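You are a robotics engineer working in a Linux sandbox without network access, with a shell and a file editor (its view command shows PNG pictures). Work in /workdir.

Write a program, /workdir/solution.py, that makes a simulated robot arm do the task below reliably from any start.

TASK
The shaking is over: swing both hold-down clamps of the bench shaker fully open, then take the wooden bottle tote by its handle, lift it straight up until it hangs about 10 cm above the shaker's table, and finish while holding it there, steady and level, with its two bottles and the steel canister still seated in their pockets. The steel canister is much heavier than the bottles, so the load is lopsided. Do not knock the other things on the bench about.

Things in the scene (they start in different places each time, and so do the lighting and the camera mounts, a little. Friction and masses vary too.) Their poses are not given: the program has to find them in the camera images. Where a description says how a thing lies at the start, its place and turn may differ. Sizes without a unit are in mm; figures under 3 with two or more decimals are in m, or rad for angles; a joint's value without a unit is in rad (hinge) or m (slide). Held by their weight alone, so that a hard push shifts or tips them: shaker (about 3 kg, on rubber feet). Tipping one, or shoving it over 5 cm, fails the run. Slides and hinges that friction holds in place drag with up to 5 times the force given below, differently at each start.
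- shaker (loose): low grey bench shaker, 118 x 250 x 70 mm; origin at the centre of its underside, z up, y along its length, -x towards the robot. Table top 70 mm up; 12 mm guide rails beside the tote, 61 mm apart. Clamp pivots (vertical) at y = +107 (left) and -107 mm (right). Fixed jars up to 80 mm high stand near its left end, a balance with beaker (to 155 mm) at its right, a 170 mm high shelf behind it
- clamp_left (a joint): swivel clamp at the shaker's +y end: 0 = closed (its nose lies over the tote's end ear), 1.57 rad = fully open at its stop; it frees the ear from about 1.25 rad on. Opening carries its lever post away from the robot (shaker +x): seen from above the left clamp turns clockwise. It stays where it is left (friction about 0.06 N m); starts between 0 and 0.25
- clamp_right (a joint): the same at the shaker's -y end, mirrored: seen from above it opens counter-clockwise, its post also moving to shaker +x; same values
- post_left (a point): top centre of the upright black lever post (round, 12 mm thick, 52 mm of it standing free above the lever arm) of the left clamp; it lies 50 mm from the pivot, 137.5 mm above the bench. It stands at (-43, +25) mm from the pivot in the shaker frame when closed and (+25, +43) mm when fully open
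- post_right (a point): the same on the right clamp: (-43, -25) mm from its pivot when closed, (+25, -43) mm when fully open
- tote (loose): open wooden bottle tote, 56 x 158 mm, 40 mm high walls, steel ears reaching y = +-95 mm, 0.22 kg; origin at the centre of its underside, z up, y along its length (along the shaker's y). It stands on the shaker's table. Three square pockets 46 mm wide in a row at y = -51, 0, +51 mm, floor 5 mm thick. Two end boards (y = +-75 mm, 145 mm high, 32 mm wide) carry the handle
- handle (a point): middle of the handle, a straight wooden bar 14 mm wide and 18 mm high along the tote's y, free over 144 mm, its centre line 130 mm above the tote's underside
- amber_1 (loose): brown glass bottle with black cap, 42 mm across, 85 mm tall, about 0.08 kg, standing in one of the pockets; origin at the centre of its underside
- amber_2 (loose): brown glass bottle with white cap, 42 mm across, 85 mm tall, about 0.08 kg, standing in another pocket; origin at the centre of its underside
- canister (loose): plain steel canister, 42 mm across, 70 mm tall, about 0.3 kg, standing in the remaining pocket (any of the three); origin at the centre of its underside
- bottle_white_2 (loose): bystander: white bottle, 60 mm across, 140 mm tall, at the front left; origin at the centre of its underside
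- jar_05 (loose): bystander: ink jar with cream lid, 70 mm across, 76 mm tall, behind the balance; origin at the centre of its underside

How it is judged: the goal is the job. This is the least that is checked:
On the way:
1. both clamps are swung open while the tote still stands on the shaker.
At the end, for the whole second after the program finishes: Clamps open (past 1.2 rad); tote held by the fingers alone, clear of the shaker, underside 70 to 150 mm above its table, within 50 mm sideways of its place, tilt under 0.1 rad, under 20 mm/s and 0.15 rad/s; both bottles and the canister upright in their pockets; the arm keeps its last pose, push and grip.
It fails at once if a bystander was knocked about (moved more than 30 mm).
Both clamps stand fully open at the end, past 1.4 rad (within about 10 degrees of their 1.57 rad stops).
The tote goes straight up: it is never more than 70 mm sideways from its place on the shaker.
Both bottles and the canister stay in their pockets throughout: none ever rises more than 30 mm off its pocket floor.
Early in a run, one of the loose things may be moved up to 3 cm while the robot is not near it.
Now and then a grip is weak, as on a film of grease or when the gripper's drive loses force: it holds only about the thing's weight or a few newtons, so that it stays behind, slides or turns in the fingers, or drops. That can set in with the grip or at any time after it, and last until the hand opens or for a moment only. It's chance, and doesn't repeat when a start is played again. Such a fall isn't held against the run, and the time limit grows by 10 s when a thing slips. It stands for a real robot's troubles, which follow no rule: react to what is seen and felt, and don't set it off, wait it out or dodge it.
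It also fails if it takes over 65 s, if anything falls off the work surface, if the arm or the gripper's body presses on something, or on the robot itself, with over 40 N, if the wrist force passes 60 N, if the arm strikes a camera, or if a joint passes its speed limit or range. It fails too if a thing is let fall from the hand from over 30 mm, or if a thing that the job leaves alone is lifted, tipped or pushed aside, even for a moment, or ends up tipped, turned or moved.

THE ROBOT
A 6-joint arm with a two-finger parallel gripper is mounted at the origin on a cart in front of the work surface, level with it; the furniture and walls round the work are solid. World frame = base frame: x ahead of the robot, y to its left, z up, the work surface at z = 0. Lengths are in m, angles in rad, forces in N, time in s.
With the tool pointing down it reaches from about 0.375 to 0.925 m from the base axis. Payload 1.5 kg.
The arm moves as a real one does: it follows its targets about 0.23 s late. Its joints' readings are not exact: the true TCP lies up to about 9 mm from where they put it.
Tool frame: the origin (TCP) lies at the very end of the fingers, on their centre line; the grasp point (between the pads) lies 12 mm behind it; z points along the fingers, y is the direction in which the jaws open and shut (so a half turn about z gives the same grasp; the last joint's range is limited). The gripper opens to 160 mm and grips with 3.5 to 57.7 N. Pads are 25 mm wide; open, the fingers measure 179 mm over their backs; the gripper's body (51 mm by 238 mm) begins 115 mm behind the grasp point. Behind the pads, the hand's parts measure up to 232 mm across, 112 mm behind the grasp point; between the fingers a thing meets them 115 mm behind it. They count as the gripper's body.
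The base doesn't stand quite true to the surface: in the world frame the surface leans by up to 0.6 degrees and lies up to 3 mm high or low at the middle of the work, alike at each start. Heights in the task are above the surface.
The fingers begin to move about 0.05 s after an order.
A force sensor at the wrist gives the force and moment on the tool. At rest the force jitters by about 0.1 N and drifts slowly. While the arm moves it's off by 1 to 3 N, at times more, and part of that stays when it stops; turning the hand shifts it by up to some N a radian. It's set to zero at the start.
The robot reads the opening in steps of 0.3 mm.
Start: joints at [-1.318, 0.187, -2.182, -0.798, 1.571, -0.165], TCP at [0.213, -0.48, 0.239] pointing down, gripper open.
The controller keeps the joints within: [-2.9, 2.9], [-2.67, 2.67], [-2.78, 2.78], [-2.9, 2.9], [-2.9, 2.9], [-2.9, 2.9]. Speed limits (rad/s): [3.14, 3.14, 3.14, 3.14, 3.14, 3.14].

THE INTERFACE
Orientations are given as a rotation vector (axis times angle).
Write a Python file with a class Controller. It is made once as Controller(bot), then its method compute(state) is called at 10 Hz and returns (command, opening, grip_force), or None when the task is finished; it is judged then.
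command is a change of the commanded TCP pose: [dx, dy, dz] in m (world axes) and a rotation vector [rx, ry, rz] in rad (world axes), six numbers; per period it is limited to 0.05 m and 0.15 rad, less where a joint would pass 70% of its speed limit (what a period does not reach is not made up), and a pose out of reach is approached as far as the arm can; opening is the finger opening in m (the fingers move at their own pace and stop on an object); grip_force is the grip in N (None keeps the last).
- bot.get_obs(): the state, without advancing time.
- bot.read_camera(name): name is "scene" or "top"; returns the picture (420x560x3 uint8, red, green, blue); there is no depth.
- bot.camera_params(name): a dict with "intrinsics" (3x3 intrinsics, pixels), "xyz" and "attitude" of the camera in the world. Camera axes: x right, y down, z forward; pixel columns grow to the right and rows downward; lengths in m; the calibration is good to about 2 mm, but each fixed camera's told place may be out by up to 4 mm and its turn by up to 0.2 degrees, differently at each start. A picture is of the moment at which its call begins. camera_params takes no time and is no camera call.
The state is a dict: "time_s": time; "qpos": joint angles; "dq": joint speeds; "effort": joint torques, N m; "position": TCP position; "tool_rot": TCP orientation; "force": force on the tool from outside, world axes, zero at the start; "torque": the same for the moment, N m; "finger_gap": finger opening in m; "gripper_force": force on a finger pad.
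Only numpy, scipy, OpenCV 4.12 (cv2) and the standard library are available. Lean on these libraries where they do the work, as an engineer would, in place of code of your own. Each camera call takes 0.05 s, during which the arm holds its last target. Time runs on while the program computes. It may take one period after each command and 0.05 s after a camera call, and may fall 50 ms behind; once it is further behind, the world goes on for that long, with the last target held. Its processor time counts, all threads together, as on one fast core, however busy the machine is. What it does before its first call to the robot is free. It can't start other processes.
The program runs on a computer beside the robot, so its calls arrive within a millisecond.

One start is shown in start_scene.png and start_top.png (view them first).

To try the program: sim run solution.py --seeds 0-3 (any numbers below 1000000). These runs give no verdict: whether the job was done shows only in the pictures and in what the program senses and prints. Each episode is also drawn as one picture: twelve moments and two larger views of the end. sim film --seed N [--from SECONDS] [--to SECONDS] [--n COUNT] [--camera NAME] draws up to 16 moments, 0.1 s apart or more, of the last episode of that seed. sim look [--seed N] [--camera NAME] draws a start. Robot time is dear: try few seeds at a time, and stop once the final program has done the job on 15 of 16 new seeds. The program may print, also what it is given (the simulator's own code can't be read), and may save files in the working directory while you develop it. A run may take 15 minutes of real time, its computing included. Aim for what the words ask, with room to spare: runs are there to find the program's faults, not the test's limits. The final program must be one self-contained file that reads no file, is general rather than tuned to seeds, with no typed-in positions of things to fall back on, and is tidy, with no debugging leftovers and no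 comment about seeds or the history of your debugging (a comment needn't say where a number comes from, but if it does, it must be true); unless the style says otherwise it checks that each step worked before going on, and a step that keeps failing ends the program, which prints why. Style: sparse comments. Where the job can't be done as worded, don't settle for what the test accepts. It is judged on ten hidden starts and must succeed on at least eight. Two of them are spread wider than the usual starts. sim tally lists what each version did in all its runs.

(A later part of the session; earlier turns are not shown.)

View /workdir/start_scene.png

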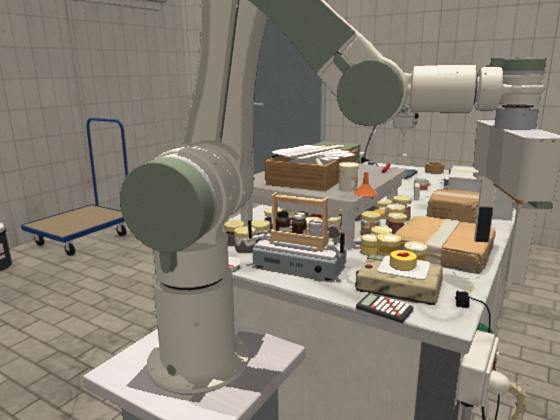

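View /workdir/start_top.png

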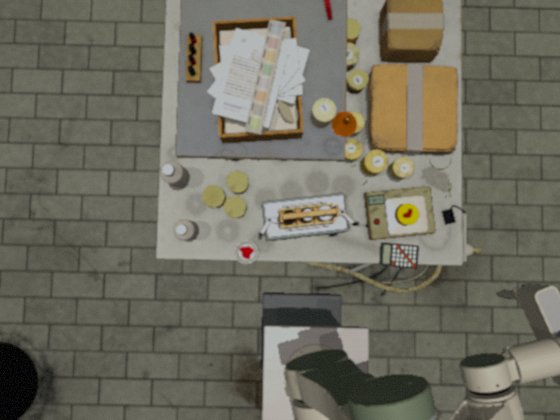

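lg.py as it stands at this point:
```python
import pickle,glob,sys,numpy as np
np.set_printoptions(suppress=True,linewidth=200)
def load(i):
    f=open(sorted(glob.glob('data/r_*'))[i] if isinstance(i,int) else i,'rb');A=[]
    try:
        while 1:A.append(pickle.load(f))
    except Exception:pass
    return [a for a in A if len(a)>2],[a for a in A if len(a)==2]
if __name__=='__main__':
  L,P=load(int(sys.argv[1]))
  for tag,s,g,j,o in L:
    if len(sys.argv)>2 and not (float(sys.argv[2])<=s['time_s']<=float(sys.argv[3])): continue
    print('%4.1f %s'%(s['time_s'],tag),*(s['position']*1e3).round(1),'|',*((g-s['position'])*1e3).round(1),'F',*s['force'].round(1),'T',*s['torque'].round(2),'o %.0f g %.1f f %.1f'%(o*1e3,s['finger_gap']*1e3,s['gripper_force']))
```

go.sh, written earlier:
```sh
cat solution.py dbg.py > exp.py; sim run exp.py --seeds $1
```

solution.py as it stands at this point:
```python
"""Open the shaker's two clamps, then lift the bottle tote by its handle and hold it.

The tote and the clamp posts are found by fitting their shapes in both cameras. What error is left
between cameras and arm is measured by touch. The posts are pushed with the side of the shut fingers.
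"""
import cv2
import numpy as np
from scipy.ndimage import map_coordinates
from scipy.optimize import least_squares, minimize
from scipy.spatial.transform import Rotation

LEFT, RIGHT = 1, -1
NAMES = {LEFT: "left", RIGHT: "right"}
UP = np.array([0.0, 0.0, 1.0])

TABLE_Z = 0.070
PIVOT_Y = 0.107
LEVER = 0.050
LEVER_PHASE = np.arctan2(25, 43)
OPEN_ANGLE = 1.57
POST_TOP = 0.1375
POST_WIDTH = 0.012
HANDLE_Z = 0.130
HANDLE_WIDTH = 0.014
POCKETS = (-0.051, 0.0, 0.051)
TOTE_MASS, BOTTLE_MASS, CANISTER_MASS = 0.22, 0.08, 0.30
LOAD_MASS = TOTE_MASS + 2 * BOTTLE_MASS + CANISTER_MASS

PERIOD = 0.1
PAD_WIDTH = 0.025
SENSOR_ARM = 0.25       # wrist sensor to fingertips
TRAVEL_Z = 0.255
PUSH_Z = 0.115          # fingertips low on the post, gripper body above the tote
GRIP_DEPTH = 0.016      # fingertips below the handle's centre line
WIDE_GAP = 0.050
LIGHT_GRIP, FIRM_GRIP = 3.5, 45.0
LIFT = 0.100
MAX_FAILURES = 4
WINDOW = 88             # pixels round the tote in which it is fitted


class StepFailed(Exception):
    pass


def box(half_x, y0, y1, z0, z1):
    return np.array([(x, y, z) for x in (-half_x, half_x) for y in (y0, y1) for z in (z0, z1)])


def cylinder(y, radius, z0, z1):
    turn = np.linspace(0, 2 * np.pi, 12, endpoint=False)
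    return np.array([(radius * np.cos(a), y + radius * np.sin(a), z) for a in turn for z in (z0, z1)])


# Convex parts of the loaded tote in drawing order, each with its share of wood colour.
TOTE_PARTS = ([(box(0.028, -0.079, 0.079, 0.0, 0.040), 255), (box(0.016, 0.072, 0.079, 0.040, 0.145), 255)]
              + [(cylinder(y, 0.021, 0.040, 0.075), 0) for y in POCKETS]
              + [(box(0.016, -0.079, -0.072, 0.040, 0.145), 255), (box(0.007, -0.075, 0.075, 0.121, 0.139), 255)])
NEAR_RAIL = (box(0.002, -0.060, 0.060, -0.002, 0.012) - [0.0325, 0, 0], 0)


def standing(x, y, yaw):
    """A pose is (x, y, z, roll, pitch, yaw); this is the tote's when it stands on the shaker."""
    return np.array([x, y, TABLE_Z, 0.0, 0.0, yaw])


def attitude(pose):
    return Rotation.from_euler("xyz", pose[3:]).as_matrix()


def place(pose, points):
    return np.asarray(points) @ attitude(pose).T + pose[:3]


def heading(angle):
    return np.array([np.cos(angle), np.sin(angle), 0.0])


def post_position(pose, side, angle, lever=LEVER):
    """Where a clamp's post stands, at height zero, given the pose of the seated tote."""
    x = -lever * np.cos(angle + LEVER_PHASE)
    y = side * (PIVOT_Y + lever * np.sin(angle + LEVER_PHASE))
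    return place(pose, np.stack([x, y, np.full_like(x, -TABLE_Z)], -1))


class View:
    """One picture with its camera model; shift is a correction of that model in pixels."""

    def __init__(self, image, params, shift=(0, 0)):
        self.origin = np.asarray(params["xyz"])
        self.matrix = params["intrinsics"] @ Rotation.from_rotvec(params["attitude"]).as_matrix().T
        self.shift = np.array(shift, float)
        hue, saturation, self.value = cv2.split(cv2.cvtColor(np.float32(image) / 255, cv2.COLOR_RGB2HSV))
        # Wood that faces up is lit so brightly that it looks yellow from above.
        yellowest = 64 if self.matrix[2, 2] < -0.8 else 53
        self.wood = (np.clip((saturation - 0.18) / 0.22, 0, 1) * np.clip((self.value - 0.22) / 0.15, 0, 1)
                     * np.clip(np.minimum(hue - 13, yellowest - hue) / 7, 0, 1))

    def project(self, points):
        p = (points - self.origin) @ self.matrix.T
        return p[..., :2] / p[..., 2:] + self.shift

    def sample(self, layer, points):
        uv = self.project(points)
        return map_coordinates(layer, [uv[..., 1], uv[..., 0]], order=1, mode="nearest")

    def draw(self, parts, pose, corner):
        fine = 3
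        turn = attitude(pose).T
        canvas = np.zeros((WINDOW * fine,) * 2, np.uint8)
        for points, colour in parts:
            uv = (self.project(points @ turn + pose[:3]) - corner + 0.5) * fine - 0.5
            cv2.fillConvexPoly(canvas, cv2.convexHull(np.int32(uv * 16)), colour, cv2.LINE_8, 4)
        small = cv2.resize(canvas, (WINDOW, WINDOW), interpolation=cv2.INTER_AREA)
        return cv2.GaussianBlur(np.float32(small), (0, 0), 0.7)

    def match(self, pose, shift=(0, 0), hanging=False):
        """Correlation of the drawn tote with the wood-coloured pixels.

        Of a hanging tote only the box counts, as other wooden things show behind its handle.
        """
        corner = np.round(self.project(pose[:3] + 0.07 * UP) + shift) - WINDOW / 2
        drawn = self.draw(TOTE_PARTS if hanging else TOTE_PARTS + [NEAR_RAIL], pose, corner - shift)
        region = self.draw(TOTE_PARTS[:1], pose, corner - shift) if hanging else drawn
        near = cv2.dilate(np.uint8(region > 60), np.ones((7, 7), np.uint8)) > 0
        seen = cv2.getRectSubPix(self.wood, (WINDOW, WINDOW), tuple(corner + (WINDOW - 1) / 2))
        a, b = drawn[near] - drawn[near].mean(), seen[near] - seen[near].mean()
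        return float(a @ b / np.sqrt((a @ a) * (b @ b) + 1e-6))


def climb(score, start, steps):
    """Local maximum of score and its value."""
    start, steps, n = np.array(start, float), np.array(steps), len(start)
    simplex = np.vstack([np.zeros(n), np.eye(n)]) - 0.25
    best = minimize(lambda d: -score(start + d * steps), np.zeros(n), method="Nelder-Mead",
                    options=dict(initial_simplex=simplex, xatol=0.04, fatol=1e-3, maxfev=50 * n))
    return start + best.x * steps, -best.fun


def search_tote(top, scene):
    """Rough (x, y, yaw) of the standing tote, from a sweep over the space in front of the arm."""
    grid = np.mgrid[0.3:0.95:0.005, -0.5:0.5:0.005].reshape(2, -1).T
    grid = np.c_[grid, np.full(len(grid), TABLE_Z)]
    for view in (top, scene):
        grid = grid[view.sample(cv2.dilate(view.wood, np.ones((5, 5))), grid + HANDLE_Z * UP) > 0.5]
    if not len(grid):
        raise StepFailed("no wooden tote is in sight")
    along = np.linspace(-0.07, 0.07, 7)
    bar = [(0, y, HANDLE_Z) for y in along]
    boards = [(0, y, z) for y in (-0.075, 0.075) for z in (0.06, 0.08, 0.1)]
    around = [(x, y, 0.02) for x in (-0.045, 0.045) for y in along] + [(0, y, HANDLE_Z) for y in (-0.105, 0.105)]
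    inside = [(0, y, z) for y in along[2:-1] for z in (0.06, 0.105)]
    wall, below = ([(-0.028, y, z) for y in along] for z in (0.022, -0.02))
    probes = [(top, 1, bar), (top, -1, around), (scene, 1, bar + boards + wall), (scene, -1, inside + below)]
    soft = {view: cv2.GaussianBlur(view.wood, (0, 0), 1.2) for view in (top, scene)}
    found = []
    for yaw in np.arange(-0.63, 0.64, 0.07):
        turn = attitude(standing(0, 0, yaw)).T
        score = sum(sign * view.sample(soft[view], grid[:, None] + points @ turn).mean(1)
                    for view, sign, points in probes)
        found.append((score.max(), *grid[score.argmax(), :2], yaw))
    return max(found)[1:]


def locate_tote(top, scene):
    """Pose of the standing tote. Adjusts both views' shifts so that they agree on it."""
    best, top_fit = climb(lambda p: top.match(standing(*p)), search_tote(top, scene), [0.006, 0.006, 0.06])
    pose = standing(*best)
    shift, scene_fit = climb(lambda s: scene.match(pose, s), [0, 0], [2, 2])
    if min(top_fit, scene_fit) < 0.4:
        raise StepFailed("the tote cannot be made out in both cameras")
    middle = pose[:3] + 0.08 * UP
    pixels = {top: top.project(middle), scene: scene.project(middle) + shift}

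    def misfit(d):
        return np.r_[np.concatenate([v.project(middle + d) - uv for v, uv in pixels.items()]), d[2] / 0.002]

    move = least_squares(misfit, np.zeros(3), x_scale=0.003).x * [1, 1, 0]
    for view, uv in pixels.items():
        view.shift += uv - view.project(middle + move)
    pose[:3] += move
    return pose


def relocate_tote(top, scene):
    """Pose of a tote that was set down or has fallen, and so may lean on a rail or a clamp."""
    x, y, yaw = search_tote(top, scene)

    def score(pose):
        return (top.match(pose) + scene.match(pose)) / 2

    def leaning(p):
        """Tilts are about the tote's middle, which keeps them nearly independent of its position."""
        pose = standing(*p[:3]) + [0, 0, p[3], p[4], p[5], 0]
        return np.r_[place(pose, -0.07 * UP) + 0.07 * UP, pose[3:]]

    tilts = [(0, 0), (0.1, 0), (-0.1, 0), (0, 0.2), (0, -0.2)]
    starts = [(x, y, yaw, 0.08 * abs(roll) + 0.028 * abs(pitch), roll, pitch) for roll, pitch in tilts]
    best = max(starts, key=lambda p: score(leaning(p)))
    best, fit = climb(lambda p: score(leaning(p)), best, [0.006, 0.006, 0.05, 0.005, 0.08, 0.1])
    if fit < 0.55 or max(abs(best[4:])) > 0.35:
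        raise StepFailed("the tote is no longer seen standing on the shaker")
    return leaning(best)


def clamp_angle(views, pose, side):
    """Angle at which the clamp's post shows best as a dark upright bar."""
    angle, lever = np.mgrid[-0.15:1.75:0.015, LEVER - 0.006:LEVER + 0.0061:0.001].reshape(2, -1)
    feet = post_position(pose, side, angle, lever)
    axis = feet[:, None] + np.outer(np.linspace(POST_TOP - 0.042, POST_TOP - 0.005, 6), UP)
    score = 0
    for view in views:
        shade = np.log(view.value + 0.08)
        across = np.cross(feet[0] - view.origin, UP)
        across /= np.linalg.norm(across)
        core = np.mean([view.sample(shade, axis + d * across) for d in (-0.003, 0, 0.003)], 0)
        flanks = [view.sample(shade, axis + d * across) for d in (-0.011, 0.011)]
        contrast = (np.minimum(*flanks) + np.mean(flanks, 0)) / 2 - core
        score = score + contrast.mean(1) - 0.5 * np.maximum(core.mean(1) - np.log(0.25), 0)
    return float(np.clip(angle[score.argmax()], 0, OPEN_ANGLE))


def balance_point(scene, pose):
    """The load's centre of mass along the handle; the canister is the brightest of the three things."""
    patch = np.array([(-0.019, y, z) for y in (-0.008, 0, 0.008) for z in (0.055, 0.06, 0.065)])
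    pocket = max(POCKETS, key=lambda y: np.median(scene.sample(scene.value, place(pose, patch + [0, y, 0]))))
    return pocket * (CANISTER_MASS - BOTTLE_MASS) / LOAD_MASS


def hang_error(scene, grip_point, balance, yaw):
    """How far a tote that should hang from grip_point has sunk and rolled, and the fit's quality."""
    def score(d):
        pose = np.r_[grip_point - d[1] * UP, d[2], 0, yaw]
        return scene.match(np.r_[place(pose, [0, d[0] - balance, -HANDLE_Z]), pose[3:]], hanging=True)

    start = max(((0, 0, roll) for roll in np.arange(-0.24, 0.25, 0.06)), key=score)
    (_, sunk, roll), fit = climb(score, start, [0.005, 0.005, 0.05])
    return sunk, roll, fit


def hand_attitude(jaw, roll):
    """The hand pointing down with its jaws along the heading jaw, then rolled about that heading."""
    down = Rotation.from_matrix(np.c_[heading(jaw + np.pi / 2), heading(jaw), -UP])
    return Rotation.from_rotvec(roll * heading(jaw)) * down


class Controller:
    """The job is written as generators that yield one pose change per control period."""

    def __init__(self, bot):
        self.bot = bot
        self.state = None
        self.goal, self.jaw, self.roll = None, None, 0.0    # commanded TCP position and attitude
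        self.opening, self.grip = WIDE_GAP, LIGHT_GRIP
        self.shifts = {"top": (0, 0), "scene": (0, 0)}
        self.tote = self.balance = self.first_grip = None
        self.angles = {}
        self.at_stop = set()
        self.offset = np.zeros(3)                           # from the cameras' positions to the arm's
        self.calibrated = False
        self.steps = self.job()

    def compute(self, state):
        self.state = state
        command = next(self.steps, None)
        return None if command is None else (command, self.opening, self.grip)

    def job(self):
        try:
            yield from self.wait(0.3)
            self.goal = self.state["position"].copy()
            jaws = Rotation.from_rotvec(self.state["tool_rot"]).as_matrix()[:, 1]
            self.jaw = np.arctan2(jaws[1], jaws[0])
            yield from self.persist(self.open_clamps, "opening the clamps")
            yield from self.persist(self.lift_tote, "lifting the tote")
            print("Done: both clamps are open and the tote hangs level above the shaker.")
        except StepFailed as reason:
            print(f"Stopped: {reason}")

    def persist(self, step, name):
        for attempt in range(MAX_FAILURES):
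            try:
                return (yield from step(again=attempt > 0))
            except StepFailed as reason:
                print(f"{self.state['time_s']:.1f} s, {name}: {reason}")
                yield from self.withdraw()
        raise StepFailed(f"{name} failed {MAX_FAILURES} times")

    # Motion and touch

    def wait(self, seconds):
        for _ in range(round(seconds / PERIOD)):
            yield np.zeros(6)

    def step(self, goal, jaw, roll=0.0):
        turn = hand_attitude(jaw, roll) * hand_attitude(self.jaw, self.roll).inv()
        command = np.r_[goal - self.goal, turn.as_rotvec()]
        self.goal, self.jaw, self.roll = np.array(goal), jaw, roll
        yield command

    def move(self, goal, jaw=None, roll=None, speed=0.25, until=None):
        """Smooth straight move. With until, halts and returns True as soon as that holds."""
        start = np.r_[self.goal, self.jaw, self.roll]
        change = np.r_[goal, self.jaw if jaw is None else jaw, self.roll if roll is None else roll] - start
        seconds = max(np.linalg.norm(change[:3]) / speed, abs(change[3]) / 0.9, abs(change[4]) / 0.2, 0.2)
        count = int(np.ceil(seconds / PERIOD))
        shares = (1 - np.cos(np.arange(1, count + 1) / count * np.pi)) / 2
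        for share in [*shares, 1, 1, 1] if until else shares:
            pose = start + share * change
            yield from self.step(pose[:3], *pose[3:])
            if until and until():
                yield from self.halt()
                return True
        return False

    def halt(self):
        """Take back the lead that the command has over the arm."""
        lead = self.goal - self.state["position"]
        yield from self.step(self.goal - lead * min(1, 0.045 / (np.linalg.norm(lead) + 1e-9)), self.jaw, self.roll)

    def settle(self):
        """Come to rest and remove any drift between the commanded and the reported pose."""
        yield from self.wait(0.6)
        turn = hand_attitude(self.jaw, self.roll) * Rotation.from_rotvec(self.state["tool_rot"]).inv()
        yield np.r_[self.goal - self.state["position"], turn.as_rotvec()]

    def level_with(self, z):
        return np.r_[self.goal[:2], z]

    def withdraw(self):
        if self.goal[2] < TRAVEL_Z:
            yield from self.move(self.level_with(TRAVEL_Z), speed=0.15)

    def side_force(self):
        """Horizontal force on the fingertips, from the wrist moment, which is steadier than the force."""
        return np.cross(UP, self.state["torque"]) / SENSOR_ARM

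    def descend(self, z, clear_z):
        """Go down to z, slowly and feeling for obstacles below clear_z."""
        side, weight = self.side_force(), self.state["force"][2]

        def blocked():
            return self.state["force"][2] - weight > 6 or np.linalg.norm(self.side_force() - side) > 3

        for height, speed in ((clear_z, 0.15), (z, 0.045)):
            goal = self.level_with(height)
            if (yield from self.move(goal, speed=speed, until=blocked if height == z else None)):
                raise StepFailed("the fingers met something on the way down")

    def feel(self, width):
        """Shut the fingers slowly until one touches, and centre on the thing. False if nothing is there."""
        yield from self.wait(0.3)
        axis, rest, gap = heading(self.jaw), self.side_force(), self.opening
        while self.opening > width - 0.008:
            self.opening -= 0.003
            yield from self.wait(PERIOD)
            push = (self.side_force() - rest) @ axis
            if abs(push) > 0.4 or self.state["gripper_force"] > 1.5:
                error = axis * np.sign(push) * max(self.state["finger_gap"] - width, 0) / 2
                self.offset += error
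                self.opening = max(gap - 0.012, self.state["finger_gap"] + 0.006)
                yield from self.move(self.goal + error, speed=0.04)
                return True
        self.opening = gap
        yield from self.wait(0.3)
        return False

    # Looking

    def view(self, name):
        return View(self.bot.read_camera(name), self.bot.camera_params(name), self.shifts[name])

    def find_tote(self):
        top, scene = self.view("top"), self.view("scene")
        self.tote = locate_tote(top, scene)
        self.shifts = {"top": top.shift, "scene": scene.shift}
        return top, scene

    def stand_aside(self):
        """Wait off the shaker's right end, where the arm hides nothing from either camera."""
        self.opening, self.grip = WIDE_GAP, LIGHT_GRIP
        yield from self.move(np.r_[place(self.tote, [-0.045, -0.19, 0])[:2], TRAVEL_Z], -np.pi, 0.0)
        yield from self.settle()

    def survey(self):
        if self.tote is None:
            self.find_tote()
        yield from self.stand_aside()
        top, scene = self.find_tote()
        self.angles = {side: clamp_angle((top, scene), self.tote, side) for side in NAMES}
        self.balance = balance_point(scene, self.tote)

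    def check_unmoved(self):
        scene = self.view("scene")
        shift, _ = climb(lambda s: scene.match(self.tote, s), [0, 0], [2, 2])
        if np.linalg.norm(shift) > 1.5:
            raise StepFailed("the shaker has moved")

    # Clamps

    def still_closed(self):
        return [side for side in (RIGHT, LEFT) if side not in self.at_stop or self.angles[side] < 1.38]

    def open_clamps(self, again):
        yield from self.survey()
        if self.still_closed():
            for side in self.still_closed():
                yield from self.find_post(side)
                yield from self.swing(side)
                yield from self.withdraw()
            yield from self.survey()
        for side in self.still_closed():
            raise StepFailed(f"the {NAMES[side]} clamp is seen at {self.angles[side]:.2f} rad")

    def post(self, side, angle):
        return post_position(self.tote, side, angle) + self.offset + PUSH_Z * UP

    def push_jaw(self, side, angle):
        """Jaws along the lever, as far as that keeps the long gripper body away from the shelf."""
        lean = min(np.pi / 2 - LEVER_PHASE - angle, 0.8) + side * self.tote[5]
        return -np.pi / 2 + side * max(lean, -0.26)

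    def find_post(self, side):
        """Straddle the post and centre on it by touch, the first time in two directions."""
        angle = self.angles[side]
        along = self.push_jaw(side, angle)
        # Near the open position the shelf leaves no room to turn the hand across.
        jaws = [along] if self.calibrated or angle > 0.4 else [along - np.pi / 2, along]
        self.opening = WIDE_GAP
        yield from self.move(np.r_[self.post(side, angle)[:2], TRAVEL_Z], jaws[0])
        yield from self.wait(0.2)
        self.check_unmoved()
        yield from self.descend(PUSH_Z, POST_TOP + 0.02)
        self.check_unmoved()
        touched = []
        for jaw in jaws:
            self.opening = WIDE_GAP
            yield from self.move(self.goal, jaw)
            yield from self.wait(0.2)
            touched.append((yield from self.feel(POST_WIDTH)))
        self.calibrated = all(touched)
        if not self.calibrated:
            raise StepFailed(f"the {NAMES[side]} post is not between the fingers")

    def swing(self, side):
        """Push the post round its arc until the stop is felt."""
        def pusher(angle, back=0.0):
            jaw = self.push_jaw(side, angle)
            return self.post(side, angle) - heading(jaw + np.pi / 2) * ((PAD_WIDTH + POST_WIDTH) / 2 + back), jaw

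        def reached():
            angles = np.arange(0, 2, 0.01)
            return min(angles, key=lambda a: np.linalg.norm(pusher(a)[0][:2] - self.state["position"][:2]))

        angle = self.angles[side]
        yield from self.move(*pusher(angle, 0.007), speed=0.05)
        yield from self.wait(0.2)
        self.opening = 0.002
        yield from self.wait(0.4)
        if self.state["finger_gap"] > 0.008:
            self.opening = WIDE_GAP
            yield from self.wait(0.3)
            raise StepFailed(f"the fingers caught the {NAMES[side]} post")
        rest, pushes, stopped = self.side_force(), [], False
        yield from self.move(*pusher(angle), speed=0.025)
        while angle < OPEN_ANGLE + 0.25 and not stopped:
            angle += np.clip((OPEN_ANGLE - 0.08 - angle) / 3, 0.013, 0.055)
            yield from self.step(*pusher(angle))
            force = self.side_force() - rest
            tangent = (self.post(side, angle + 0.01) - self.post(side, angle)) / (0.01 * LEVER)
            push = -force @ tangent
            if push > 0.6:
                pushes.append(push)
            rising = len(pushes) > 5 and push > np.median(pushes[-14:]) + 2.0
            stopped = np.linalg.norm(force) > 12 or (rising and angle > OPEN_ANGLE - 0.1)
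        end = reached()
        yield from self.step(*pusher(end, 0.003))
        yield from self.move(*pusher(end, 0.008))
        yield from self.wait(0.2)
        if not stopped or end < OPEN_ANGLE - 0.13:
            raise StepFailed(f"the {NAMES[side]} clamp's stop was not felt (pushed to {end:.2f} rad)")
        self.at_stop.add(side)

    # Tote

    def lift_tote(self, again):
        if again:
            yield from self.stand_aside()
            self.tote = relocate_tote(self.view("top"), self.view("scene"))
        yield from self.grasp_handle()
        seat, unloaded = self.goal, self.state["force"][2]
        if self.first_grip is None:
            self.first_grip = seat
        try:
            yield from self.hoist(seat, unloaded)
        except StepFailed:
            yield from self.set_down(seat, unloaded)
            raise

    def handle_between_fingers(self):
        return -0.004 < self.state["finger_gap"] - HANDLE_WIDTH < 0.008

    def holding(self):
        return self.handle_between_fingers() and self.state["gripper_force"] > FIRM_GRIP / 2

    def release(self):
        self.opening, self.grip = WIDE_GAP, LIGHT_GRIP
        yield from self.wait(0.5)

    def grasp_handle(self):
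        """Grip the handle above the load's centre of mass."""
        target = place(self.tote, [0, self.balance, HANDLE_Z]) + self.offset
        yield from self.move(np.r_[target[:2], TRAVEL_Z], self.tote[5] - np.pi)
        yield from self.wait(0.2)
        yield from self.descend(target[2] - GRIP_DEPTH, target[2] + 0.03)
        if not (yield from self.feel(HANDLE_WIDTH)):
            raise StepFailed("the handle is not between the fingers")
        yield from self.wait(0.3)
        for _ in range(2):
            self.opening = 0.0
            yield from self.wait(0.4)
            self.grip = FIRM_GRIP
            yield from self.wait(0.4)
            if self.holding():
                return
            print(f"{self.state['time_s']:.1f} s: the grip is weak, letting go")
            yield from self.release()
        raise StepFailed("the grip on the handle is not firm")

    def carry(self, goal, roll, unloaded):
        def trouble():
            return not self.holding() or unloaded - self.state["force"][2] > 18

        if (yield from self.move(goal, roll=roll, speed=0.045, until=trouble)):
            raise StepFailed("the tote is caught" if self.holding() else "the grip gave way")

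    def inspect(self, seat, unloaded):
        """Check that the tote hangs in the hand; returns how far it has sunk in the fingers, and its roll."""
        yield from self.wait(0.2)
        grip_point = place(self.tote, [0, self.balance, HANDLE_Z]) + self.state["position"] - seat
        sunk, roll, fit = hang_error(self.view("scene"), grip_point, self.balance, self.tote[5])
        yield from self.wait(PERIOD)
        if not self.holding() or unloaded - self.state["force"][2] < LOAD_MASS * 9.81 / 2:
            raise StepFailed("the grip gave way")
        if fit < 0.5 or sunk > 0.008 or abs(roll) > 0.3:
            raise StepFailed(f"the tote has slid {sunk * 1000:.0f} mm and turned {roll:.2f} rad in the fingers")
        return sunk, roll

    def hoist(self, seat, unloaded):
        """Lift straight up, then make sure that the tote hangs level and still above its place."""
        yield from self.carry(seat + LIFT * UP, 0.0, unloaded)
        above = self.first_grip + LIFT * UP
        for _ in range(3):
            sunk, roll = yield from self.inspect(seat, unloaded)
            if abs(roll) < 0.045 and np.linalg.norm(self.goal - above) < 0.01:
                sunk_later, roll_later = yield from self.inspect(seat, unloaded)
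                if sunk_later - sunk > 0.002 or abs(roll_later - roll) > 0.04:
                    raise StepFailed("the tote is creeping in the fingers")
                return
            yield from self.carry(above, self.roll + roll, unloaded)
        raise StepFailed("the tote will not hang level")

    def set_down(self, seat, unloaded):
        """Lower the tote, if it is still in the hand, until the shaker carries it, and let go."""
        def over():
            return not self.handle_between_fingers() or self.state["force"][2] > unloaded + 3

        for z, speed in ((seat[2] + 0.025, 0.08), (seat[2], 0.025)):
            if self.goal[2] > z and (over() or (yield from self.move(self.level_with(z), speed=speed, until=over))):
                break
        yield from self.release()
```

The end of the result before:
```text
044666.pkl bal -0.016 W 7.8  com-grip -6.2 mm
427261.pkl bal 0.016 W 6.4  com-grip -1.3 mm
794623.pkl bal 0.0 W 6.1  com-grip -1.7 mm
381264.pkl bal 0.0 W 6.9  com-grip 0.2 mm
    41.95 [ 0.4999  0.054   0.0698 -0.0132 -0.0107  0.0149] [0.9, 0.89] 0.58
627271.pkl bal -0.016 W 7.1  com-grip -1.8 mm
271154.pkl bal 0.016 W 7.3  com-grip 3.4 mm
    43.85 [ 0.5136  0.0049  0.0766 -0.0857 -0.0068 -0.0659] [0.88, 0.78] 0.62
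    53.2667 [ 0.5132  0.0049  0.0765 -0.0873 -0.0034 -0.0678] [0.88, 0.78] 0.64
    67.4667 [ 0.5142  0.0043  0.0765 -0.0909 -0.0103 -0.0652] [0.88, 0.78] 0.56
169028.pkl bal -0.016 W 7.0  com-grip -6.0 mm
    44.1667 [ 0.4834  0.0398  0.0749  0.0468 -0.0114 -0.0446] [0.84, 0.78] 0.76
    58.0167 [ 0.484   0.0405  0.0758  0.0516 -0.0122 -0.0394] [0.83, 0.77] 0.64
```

```bash
cd /workdir; (cat solution.py dbg.py inj.py; echo "MODE='drive'") > exp2.py; sim run exp2.py --seeds 5-7
```

```text
seed 5: ran (55.83 s, 1.48 s of it while the program computed)
  peaks (forces smoothed over 0.04 s; joint_speed as a share of its limit): {'wrist_N': 8.49, 'joint_speed': 0.44}
  printed:
    /workdir/data/r_1799219115548901335.pkl
    3.0 survey [ 0.5122  0.0285 -0.0707] {1: 0.01, -1: 0.21} 0.016
    8.9 feel True [-2.1  2.5]
    12.6 feel True [-1.2 -1. ]
    25.1 feel True [-0.1  0.1]
    34.0 survey [ 0.512   0.0284 -0.0744] {1: 1.52, -1: 1.57} 0.016
    38.6 feel True [-2.2  0.2]
    42.5 s, lifting the tote: the grip gave way
    reloc [ 0.5108  0.0039  0.0769 -0.0935 -0.0077 -0.0751] 0.9 0.8
    49.0 feel True [ 0. -0.]
    hang [-0.0025 -0.0956  0.9003]
    hang [-0.0025 -0.0072  0.898 ]
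    hang [-0.0027 -0.0044  0.8952]
    Done: both clamps are open and the tote hangs level above the shaker.
seed 6: ran (55.95 s, 1.4 s of it while the program computed)
  peaks (forces smoothed over 0.04 s; joint_speed as a share of its limit): {'wrist_N': 9.4, 'joint_speed': 0.43}
  printed:
    /workdir/data/r_1799219115541731963.pkl
    3.3 survey [ 0.4814  0.0261 -0.0374] {1: 0.06, -1: 0.03} -0.016
    8.8 feel True [-4.1  4.6]
    12.4 feel True [-2.4 -2.2]
    25.3 feel True [ 0.1 -0.1]
    34.5 survey [ 0.4814  0.0263 -0.0337] {1: 1.56, -1: 1.56} -0.016
    39.1 feel True [-0.6  0. ]
    42.8 s, lifting the tote: the grip gave way
    reloc [ 0.4835  0.0305  0.0759  0.0562 -0.0082 -0.0353] 0.83 0.8
    49.0 feel True [-0.  0.]
    hang [-0.0011  0.1     0.8648]
    hang [-0.0011 -0.0111  0.8583]
    hang [-7.000e-04  4.200e-03  8.583e-01]
    Done: both clamps are open and the tote hangs level above the shaker.
seed 7: ran (56.11 s, 1.81 s of it while the program computed)
  peaks (forces smoothed over 0.04 s; joint_speed as a share of its limit): {'wrist_N': 11.09, 'joint_speed': 0.45}
  printed:
    /workdir/data/r_1799219115540806963.pkl
    3.7 survey [ 0.5091  0.0394 -0.0812] {1: 0.01, -1: 0.13} 0.0
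    9.4 feel True [-3.   3.6]
    13.0 feel True [-2.5 -2. ]
    25.9 feel True [0. 0.]
    35.7 survey [ 0.5092  0.0393 -0.084 ] {1: 1.52, -1: 1.57} 0.0
    40.2 feel True [-2.2  0.2]
    44.2 s, lifting the tote: the grip gave way
    reloc [ 0.5105  0.0393  0.0705 -0.013  -0.0188 -0.0802] 0.88 0.86
    50.4 feel True [ 0.6 -0. ]
    hang [-0.002  -0.0036  0.8824]
    hang [-0.0019 -0.0038  0.8802]
    Done: both clamps are open and the tote hangs level above the shaker.
seed 5 drawn, picture: /workdir/pics/film_26_5.png
seed 6 drawn, picture: /workdir/pics/film_26_6.png
seed 7 drawn, picture: /workdir/pics/film_26_7.png
3 run
```

View /workdir/pics/film_26_6.png

```bash
cd /workdir; sed -n '/^class Controller/,$p' solution.py; python3 -m pyflakes solution.py; awk 'length>120' solution.py
```

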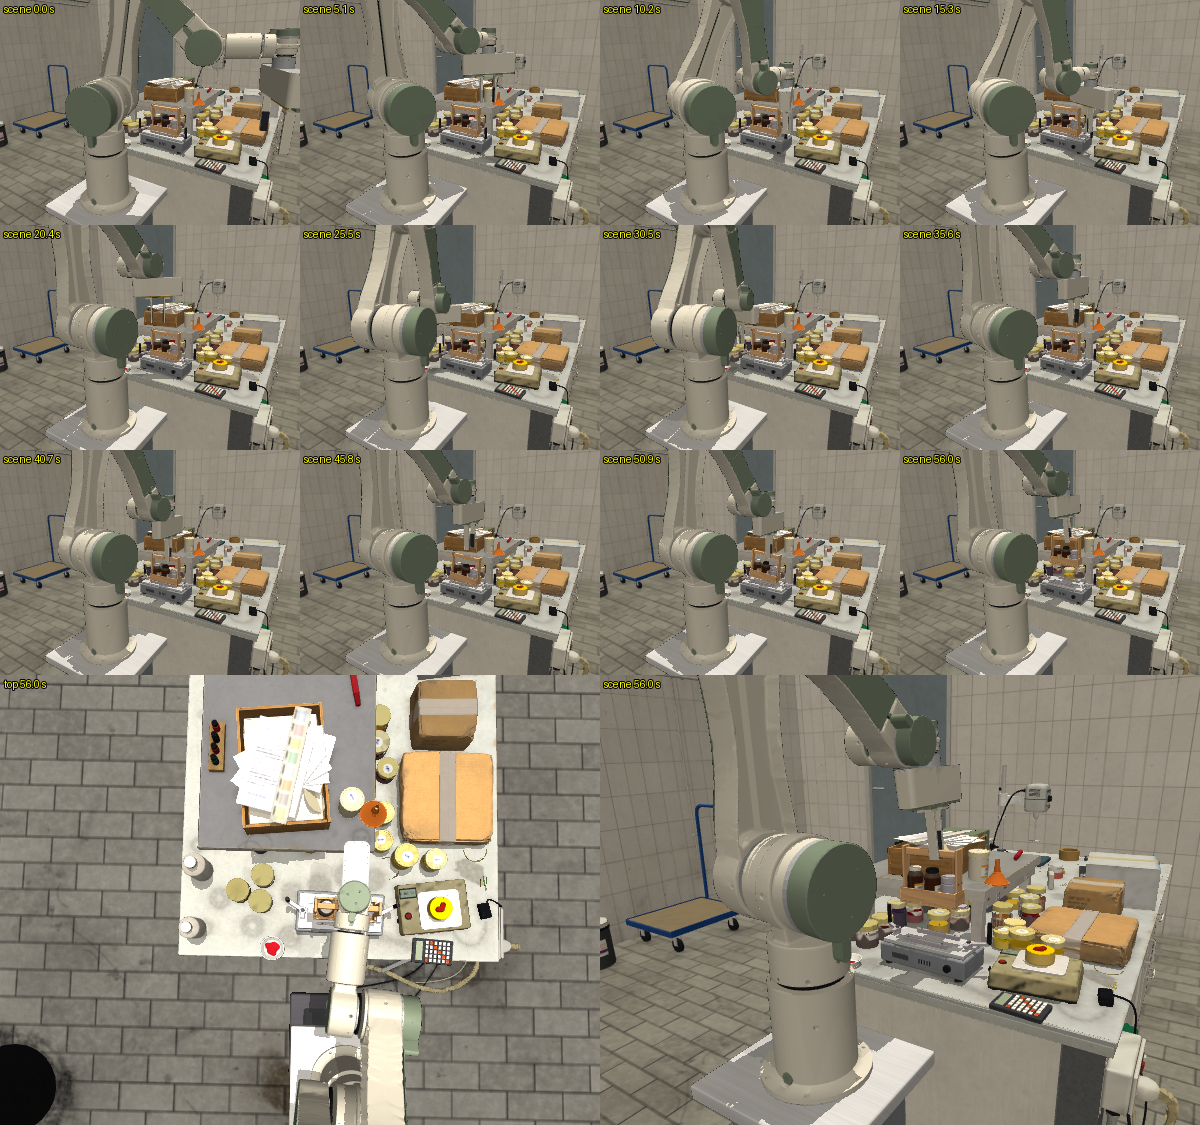

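```text
class Controller:
    """The job is written as generators that yield one pose change per control period."""

    def __init__(self, bot):
        self.bot = bot
        self.state = None
        self.goal, self.jaw, self.roll = None, None, 0.0    # commanded TCP position and attitude
        self.opening, self.grip = WIDE_GAP, LIGHT_GRIP
        self.shifts = {"top": (0, 0), "scene": (0, 0)}
        self.tote = self.balance = self.first_grip = None
        self.angles = {}
        self.at_stop = set()
        self.offset = np.zeros(3)                           # from the cameras' positions to the arm's
        self.calibrated = False
        self.steps = self.job()

    def compute(self, state):
        self.state = state
        command = next(self.steps, None)
        return None if command is None else (command, self.opening, self.grip)

    def job(self):
        try:
            yield from self.wait(0.3)
            self.goal = self.state["position"].copy()
            jaws = Rotation.from_rotvec(self.state["tool_rot"]).as_matrix()[:, 1]
            self.jaw = np.arctan2(jaws[1], jaws[0])
            yield from self.persist(self.open_clamps, "opening the clamps")
            yield from self.persist(self.lift_tote, "lifting the tote")
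            print("Done: both clamps are open and the tote hangs level above the shaker.")
        except StepFailed as reason:
            print(f"Stopped: {reason}")

    def persist(self, step, name):
        for attempt in range(MAX_FAILURES):
            try:
                return (yield from step(again=attempt > 0))
            except StepFailed as reason:
                print(f"{self.state['time_s']:.1f} s, {name}: {reason}")
                yield from self.withdraw()
        raise StepFailed(f"{name} failed {MAX_FAILURES} times")

    # Motion and touch

    def wait(self, seconds):
        for _ in range(round(seconds / PERIOD)):
            yield np.zeros(6)

    def step(self, goal, jaw, roll=0.0):
        turn = hand_attitude(jaw, roll) * hand_attitude(self.jaw, self.roll).inv()
        command = np.r_[goal - self.goal, turn.as_rotvec()]
        self.goal, self.jaw, self.roll = np.array(goal), jaw, roll
        yield command

    def move(self, goal, jaw=None, roll=None, speed=0.25, until=None):
        """Smooth straight move. With until, halts and returns True as soon as that holds."""
        start = np.r_[self.goal, self.jaw, self.roll]
        change = np.r_[goal, self.jaw if jaw is None else jaw, self.roll if roll is None else roll] - start
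        seconds = max(np.linalg.norm(change[:3]) / speed, abs(change[3]) / 0.9, abs(change[4]) / 0.2, 0.2)
        count = int(np.ceil(seconds / PERIOD))
        shares = (1 - np.cos(np.arange(1, count + 1) / count * np.pi)) / 2
        for share in [*shares, 1, 1, 1] if until else shares:
            pose = start + share * change
            yield from self.step(pose[:3], *pose[3:])
            if until and until():
                yield from self.halt()
                return True
        return False

    def halt(self):
        """Take back the lead that the command has over the arm."""
        lead = self.goal - self.state["position"]
        yield from self.step(self.goal - lead * min(1, 0.045 / (np.linalg.norm(lead) + 1e-9)), self.jaw, self.roll)

    def settle(self):
        """Come to rest and remove any drift between the commanded and the reported pose."""
        yield from self.wait(0.6)
        turn = hand_attitude(self.jaw, self.roll) * Rotation.from_rotvec(self.state["tool_rot"]).inv()
        yield np.r_[self.goal - self.state["position"], turn.as_rotvec()]

    def level_with(self, z):
        return np.r_[self.goal[:2], z]

    def withdraw(self):
        if self.goal[2] < TRAVEL_Z:
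            yield from self.move(self.level_with(TRAVEL_Z), speed=0.15)

    def side_force(self):
        """Horizontal force on the fingertips, from the wrist moment, which is steadier than the force."""
        return np.cross(UP, self.state["torque"]) / SENSOR_ARM

    def descend(self, z, clear_z):
        """Go down to z, slowly and feeling for obstacles below clear_z."""
        side, weight = self.side_force(), self.state["force"][2]

        def blocked():
            return self.state["force"][2] - weight > 6 or np.linalg.norm(self.side_force() - side) > 3

        for height, speed in ((clear_z, 0.15), (z, 0.045)):
            goal = self.level_with(height)
            if (yield from self.move(goal, speed=speed, until=blocked if height == z else None)):
                raise StepFailed("the fingers met something on the way down")

    def feel(self, width):
        """Shut the fingers slowly until one touches, and centre on the thing. False if nothing is there."""
        yield from self.wait(0.3)
        axis, rest, gap = heading(self.jaw), self.side_force(), self.opening
        while self.opening > width - 0.008:
            self.opening -= 0.003
            yield from self.wait(PERIOD)
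            push = (self.side_force() - rest) @ axis
            if abs(push) > 0.4 or self.state["gripper_force"] > 1.5:
                error = axis * np.sign(push) * max(self.state["finger_gap"] - width, 0) / 2
                self.offset += error
                self.opening = max(gap - 0.012, self.state["finger_gap"] + 0.006)
                yield from self.move(self.goal + error, speed=0.04)
                return True
        self.opening = gap
        yield from self.wait(0.3)
        return False

    # Looking

    def view(self, name):
        return View(self.bot.read_camera(name), self.bot.camera_params(name), self.shifts[name])

    def find_tote(self):
        top, scene = self.view("top"), self.view("scene")
        self.tote = locate_tote(top, scene)
        self.shifts = {"top": top.shift, "scene": scene.shift}
        return top, scene

    def stand_aside(self):
        """Wait off the shaker's right end, where the arm hides nothing from either camera."""
        self.opening, self.grip = WIDE_GAP, LIGHT_GRIP
        yield from self.move(np.r_[place(self.tote, [-0.045, -0.19, 0])[:2], TRAVEL_Z], -np.pi, 0.0)
        yield from self.settle()

    def survey(self):
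        if self.tote is None:
            self.find_tote()
        yield from self.stand_aside()
        top, scene = self.find_tote()
        self.angles = {side: clamp_angle((top, scene), self.tote, side) for side in NAMES}
        self.balance = balance_point(scene, self.tote)

    def check_unmoved(self):
        scene = self.view("scene")
        shift, _ = climb(lambda s: scene.match(self.tote, s), [0, 0], [2, 2])
        if np.linalg.norm(shift) > 1.5:
            raise StepFailed("the shaker has moved")

    # Clamps

    def still_closed(self):
        return [side for side in (RIGHT, LEFT) if side not in self.at_stop or self.angles[side] < 1.38]

    def open_clamps(self, again):
        yield from self.survey()
        if self.still_closed():
            for side in self.still_closed():
                yield from self.find_post(side)
                yield from self.swing(side)
                yield from self.withdraw()
            yield from self.survey()
        for side in self.still_closed():
            raise StepFailed(f"the {NAMES[side]} clamp is seen at {self.angles[side]:.2f} rad")

    def post(self, side, angle):
        return post_position(self.tote, side, angle) + self.offset + PUSH_Z * UP

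    def push_jaw(self, side, angle):
        """Jaws along the lever, as far as that keeps the long gripper body away from the shelf."""
        lean = min(np.pi / 2 - LEVER_PHASE - angle, 0.8) + side * self.tote[5]
        return -np.pi / 2 + side * max(lean, -0.26)

    def find_post(self, side):
        """Straddle the post and centre on it by touch, the first time in two directions."""
        angle = self.angles[side]
        along = self.push_jaw(side, angle)
        # Near the open position the shelf leaves no room to turn the hand across.
        jaws = [along] if self.calibrated or angle > 0.4 else [along - np.pi / 2, along]
        self.opening = WIDE_GAP
        yield from self.move(np.r_[self.post(side, angle)[:2], TRAVEL_Z], jaws[0])
        yield from self.wait(0.2)
        self.check_unmoved()
        yield from self.descend(PUSH_Z, POST_TOP + 0.02)
        self.check_unmoved()
        touched = []
        for jaw in jaws:
            self.opening = WIDE_GAP
            yield from self.move(self.goal, jaw)
            yield from self.wait(0.2)
            touched.append((yield from self.feel(POST_WIDTH)))
        self.calibrated = all(touched)
        if not self.calibrated:
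            raise StepFailed(f"the {NAMES[side]} post is not between the fingers")

    def swing(self, side):
        """Push the post round its arc until the stop is felt."""
        def pusher(angle, back=0.0):
            jaw = self.push_jaw(side, angle)
            return self.post(side, angle) - heading(jaw + np.pi / 2) * ((PAD_WIDTH + POST_WIDTH) / 2 + back), jaw

        def reached():
            angles = np.arange(0, 2, 0.01)
            return min(angles, key=lambda a: np.linalg.norm(pusher(a)[0][:2] - self.state["position"][:2]))

        angle = self.angles[side]
        yield from self.move(*pusher(angle, 0.007), speed=0.05)
        yield from self.wait(0.2)
        self.opening = 0.002
        yield from self.wait(0.4)
        if self.state["finger_gap"] > 0.008:
            self.opening = WIDE_GAP
            yield from self.wait(0.3)
            raise StepFailed(f"the fingers caught the {NAMES[side]} post")
        rest, pushes, stopped = self.side_force(), [], False
        yield from self.move(*pusher(angle), speed=0.025)
        while angle < OPEN_ANGLE + 0.25 and not stopped:
            angle += np.clip((OPEN_ANGLE - 0.08 - angle) / 3, 0.013, 0.055)
            yield from self.step(*pusher(angle))
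            force = self.side_force() - rest
            tangent = (self.post(side, angle + 0.01) - self.post(side, angle)) / (0.01 * LEVER)
            push = -force @ tangent
            if push > 0.6:
                pushes.append(push)
            rising = len(pushes) > 5 and push > np.median(pushes[-14:]) + 2.0
            stopped = np.linalg.norm(force) > 12 or (rising and angle > OPEN_ANGLE - 0.1)
        end = reached()
        yield from self.step(*pusher(end, 0.003))
        yield from self.move(*pusher(end, 0.008))
        yield from self.wait(0.2)
        if not stopped or end < OPEN_ANGLE - 0.13:
            raise StepFailed(f"the {NAMES[side]} clamp's stop was not felt (pushed to {end:.2f} rad)")
        self.at_stop.add(side)

    # Tote

    def lift_tote(self, again):
        if again:
            yield from self.stand_aside()
            self.tote = relocate_tote(self.view("top"), self.view("scene"))
        yield from self.grasp_handle()
        seat, unloaded = self.goal, self.state["force"][2]
        if self.first_grip is None:
            self.first_grip = seat
        try:
            yield from self.hoist(seat, unloaded)
        except StepFailed:
            yield from self.set_down(seat, unloaded)
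            raise

    def handle_between_fingers(self):
        return -0.004 < self.state["finger_gap"] - HANDLE_WIDTH < 0.008

    def holding(self):
        return self.handle_between_fingers() and self.state["gripper_force"] > FIRM_GRIP / 2

    def release(self):
        self.opening, self.grip = WIDE_GAP, LIGHT_GRIP
        yield from self.wait(0.5)

    def grasp_handle(self):
        """Grip the handle above the load's centre of mass."""
        target = place(self.tote, [0, self.balance, HANDLE_Z]) + self.offset
        yield from self.move(np.r_[target[:2], TRAVEL_Z], self.tote[5] - np.pi)
        yield from self.wait(0.2)
        yield from self.descend(target[2] - GRIP_DEPTH, target[2] + 0.03)
        if not (yield from self.feel(HANDLE_WIDTH)):
            raise StepFailed("the handle is not between the fingers")
        yield from self.wait(0.3)
        for _ in range(2):
            self.opening = 0.0
            yield from self.wait(0.4)
            self.grip = FIRM_GRIP
            yield from self.wait(0.4)
            if self.holding():
                return
            print(f"{self.state['time_s']:.1f} s: the grip is weak, letting go")
            yield from self.release()
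        raise StepFailed("the grip on the handle is not firm")

    def carry(self, goal, roll, unloaded):
        def trouble():
            return not self.holding() or unloaded - self.state["force"][2] > 18

        if (yield from self.move(goal, roll=roll, speed=0.045, until=trouble)):
            raise StepFailed("the tote is caught" if self.holding() else "the grip gave way")

    def inspect(self, seat, unloaded):
        """Check that the tote hangs in the hand; returns how far it has sunk in the fingers, and its roll."""
        yield from self.wait(0.2)
        grip_point = place(self.tote, [0, self.balance, HANDLE_Z]) + self.state["position"] - seat
        sunk, roll, fit = hang_error(self.view("scene"), grip_point, self.balance, self.tote[5])
        yield from self.wait(PERIOD)
        if not self.holding() or unloaded - self.state["force"][2] < LOAD_MASS * 9.81 / 2:
            raise StepFailed("the grip gave way")
        if fit < 0.5 or sunk > 0.008 or abs(roll) > 0.3:
            raise StepFailed(f"the tote has slid {sunk * 1000:.0f} mm and turned {roll:.2f} rad in the fingers")
        return sunk, roll

    def hoist(self, seat, unloaded):
        """Lift straight up, then make sure that the tote hangs level and still above its place."""
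        yield from self.carry(seat + LIFT * UP, 0.0, unloaded)
        above = self.first_grip + LIFT * UP
        for _ in range(3):
            sunk, roll = yield from self.inspect(seat, unloaded)
            if abs(roll) < 0.045 and np.linalg.norm(self.goal - above) < 0.01:
                sunk_later, roll_later = yield from self.inspect(seat, unloaded)
                if sunk_later - sunk > 0.002 or abs(roll_later - roll) > 0.04:
                    raise StepFailed("the tote is creeping in the fingers")
                return
            yield from self.carry(above, self.roll + roll, unloaded)
        raise StepFailed("the tote will not hang level")

    def set_down(self, seat, unloaded):
        """Lower the tote, if it is still in the hand, until the shaker carries it, and let go."""
        def over():
            return not self.handle_between_fingers() or self.state["force"][2] > unloaded + 3

        for z, speed in ((seat[2] + 0.025, 0.08), (seat[2], 0.025)):
            if self.goal[2] > z and (over() or (yield from self.move(self.level_with(z), speed=speed, until=over))):
                break
        yield from self.release()
```

```bash
cd /workdir; python3 - <<'E'
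s=open('solution.py').read()
def rep(a,b):
    global s
    assert s.count(a)==1,a
    s=s.replace(a,b)
rep('''        for attempt in range(MAX_FAILURES):
            try:
                return (yield from step(again=attempt > 0))''','''        for _ in range(MAX_FAILURES):
            try:
                return (yield from step())''')
rep("def open_clamps(self, again):","def open_clamps(self):")
rep('''    def lift_tote(self, again):
        if again:
''','''    def lift_tote(self):
        if self.tote_handled:
''')
rep('''        yield from self.grasp_handle()
''','''        self.tote_handled = True
        yield from self.grasp_handle()
''')
rep('''        self.at_stop = set()
''','''        self.stop_felt = {}                                 # for each clamp that has been pushed
''')
rep("        self.calibrated = False\n","        self.calibrated = self.tote_handled = False\n")
rep('''        return [side for side in (RIGHT, LEFT) if side not in self.at_stop or self.angles[side] < 1.38]
''','''        return [side for side in (RIGHT, LEFT) if self.angles[side] < (1.40 if self.stop_felt.get(side) else 1.49)]
''')
rep('''        self.angles = {side: clamp_angle((top, scene), self.tote, side) for side in NAMES}
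''','''        for side in NAMES:
            widest = OPEN_ANGLE if side in self.stop_felt else START_ANGLE
            self.angles[side] = clamp_angle((top, scene), self.tote, side, widest)
''')
rep("def clamp_angle(views, pose, side):","def clamp_angle(views, pose, side, widest):")
rep('"""Angle at which','"""Angle, up to about widest, at which')
rep("np.mgrid[-0.15:1.75:0.015,","np.mgrid[-0.15:widest + 0.18:0.015,")
rep("OPEN_ANGLE = 1.57\n","START_ANGLE = 0.25      # a clamp is at most this far open at first\nOPEN_ANGLE = 1.57\n")
rep("angle > 0.4 else","angle > START_ANGLE + 0.2 else")
rep('''        if not stopped or end < OPEN_ANGLE - 0.13:
''','''        self.stop_felt[side] = stopped and end > OPEN_ANGLE - 0.13
        if not self.stop_felt[side]:
''')
rep("        self.at_stop.add(side)\n","")
rep('''        for side in self.still_closed():
            raise StepFailed(f"the {NAMES[side]} clamp is seen at {self.angles[side]:.2f} rad")
''','''        if self.still_closed():
            raise StepFailed(f"the clamps are seen at {self.angles[LEFT]:.2f} and {self.angles[RIGHT]:.2f} rad")
''')
rep('''        for height, speed in ((clear_z, 0.15), (z, 0.045)):
            goal = self.level_with(height)
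            if (yield from self.move(goal, speed=speed, until=blocked if height == z else None)):
                raise StepFailed("the fingers met something on the way down")
''','''        yield from self.move(self.level_with(clear_z), speed=0.15)
        if (yield from self.move(self.level_with(z), speed=0.045, until=blocked)):
            raise StepFailed("the fingers met something on the way down")
''')
open('solution.py','w').write(s)
E
sh go.sh 8-9
cat > t5.py <<'E'
import glob,sys
from solution import *
from lg import load
A=[]
for f in sorted(glob.glob('data/r_*'))[int(sys.argv[1]):]:
    L,P=load(f)
    A+=[(np.hypot(*l[1]['position'][:2]),l[1]['qpos'][2]) for l in L if abs(l[1]['position'][2]-.115)<.002]
    out=[]
    for i,(t,d) in enumerate(P):
        if d['name']=='scene' and P[i-1][1]['name']=='scene' and t<33:
            v=View(d['im'],d['pa'],d['shift']);out.append(np.linalg.norm(climb(lambda s:v.match(d['tote'],s),[0,0],[2,2])[0]))
    q=np.array([l[1]['qpos'] for l in L])
    print(f[-10:],P[2][1]['tote'][[0,1,5]].round(3),'shifts',np.round(out,2),'q3min %.2f q6 %.2f %.2f'%(q[:,2].min(),q[:,5].min(),q[:,5].max()))
A=np.array(A);c=np.polyfit(A[:,1],A[:,0],2);print('r at limit',np.polyval(c,-2.78),A[:,0].min())
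E
python3 t5.py 1
```

```text
seed 8: ran (44.11 s, 1.11 s of it while the program computed)
  peaks (forces smoothed over 0.04 s; joint_speed as a share of its limit): {'wrist_N': 7.71, 'joint_speed': 0.45}
  printed:
    /workdir/data/r_1799219373136290304.pkl
    3.2 survey [0.4537 0.0299 0.0881] {1: 0.0, -1: 0.07} 0.0
    8.7 feel True [-3.6  3.1]
    12.5 feel True [-0.1 -0.1]
    24.9 feel True [-0.1  0.1]
    33.9 survey [0.4536 0.0299 0.0887] {1: 1.56, -1: 1.56} 0.0
    38.4 feel True [-2.2 -0.2]
    hang [ 1.000e-04 -2.100e-02  8.761e-01]
    hang [ 3.000e-04 -2.120e-02  8.737e-01]
    Done: both clamps are open and the tote hangs level above the shaker.
seed 9: ran (42.97 s, 0.77 s of it while the program computed)
  peaks (forces smoothed over 0.04 s; joint_speed as a share of its limit): {'wrist_N': 8.34, 'joint_speed': 0.44}
  printed:
    /workdir/data/r_1799219373136373690.pkl
    3.2 survey [0.5141 0.0485 0.0864] {1: 0.21, -1: 0.24} -0.016
    8.5 feel True [-4.7  4.1]
    11.9 feel True [-4.1 -4.7]
    24.0 feel True [ 0.1 -0.1]
    32.8 survey [0.5142 0.0485 0.0838] {1: 1.54, -1: 1.56} -0.016
    37.3 feel True [-2.2 -0.2]
    hang [-0.0019  0.0053  0.9022]
    hang [-0.0017  0.0078  0.9034]
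    Done: both clamps are open and the tote hangs level above the shaker.
seed 8 drawn, picture: /workdir/pics/film_28_8.png
seed 9 drawn, picture: /workdir/pics/film_28_9.png
2 run
044666.pkl [ 0.539  0.033 -0.153] shifts [0.05 0.05] q3min -2.49 q6 -0.66 2.15
427261.pkl [ 0.547  0.044 -0.128] shifts [0.06 0.07 0.03 0.03] q3min -2.45 q6 -0.63 2.15
794623.pkl [0.501 0.028 0.137] shifts [0.02 0.02 0.02 0.02] q3min -2.54 q6 -0.81 1.82
381264.pkl [0.499 0.055 0.018] shifts [0.03 0.33 0.02 0.05] q3min -2.55 q6 -0.63 1.99
627271.pkl [ 0.527  0.053 -0.122] shifts [0.07 0.11 0.09 0.06] q3min -2.52 q6 -0.64 2.15
271154.pkl [ 0.512  0.029 -0.066] shifts [0.06 0.35 0.08 0.11] q3min -2.52 q6 -0.68 2.03
169028.pkl [ 0.481  0.026 -0.034] shifts [0.02 0.42 0.04 0.3 ] q3min -2.62 q6 -0.71 1.98
806963.pkl [ 0.509  0.039 -0.083] shifts [0.05 0.83 0.19 0.19] q3min -2.55 q6 -0.67 2.07
731963.pkl [ 0.481  0.026 -0.034] shifts [0.34 0.35 0.06 0.34] q3min -2.63 q6 -0.70 1.98
901335.pkl [ 0.512  0.029 -0.066] shifts [0.1  0.13 0.04 0.04] q3min -2.52 q6 -0.68 2.03
290304.pkl [0.453 0.03  0.084] shifts [0.02 0.08 0.1  0.06] q3min -2.67 q6 -0.75 1.84
373690.pkl [0.514 0.049 0.087] shifts [0.12 0.12 0.13 0.09] q3min -2.47 q6 -0.71 1.92
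r at limit 0.36652898997058425 0.40517146976321866
```

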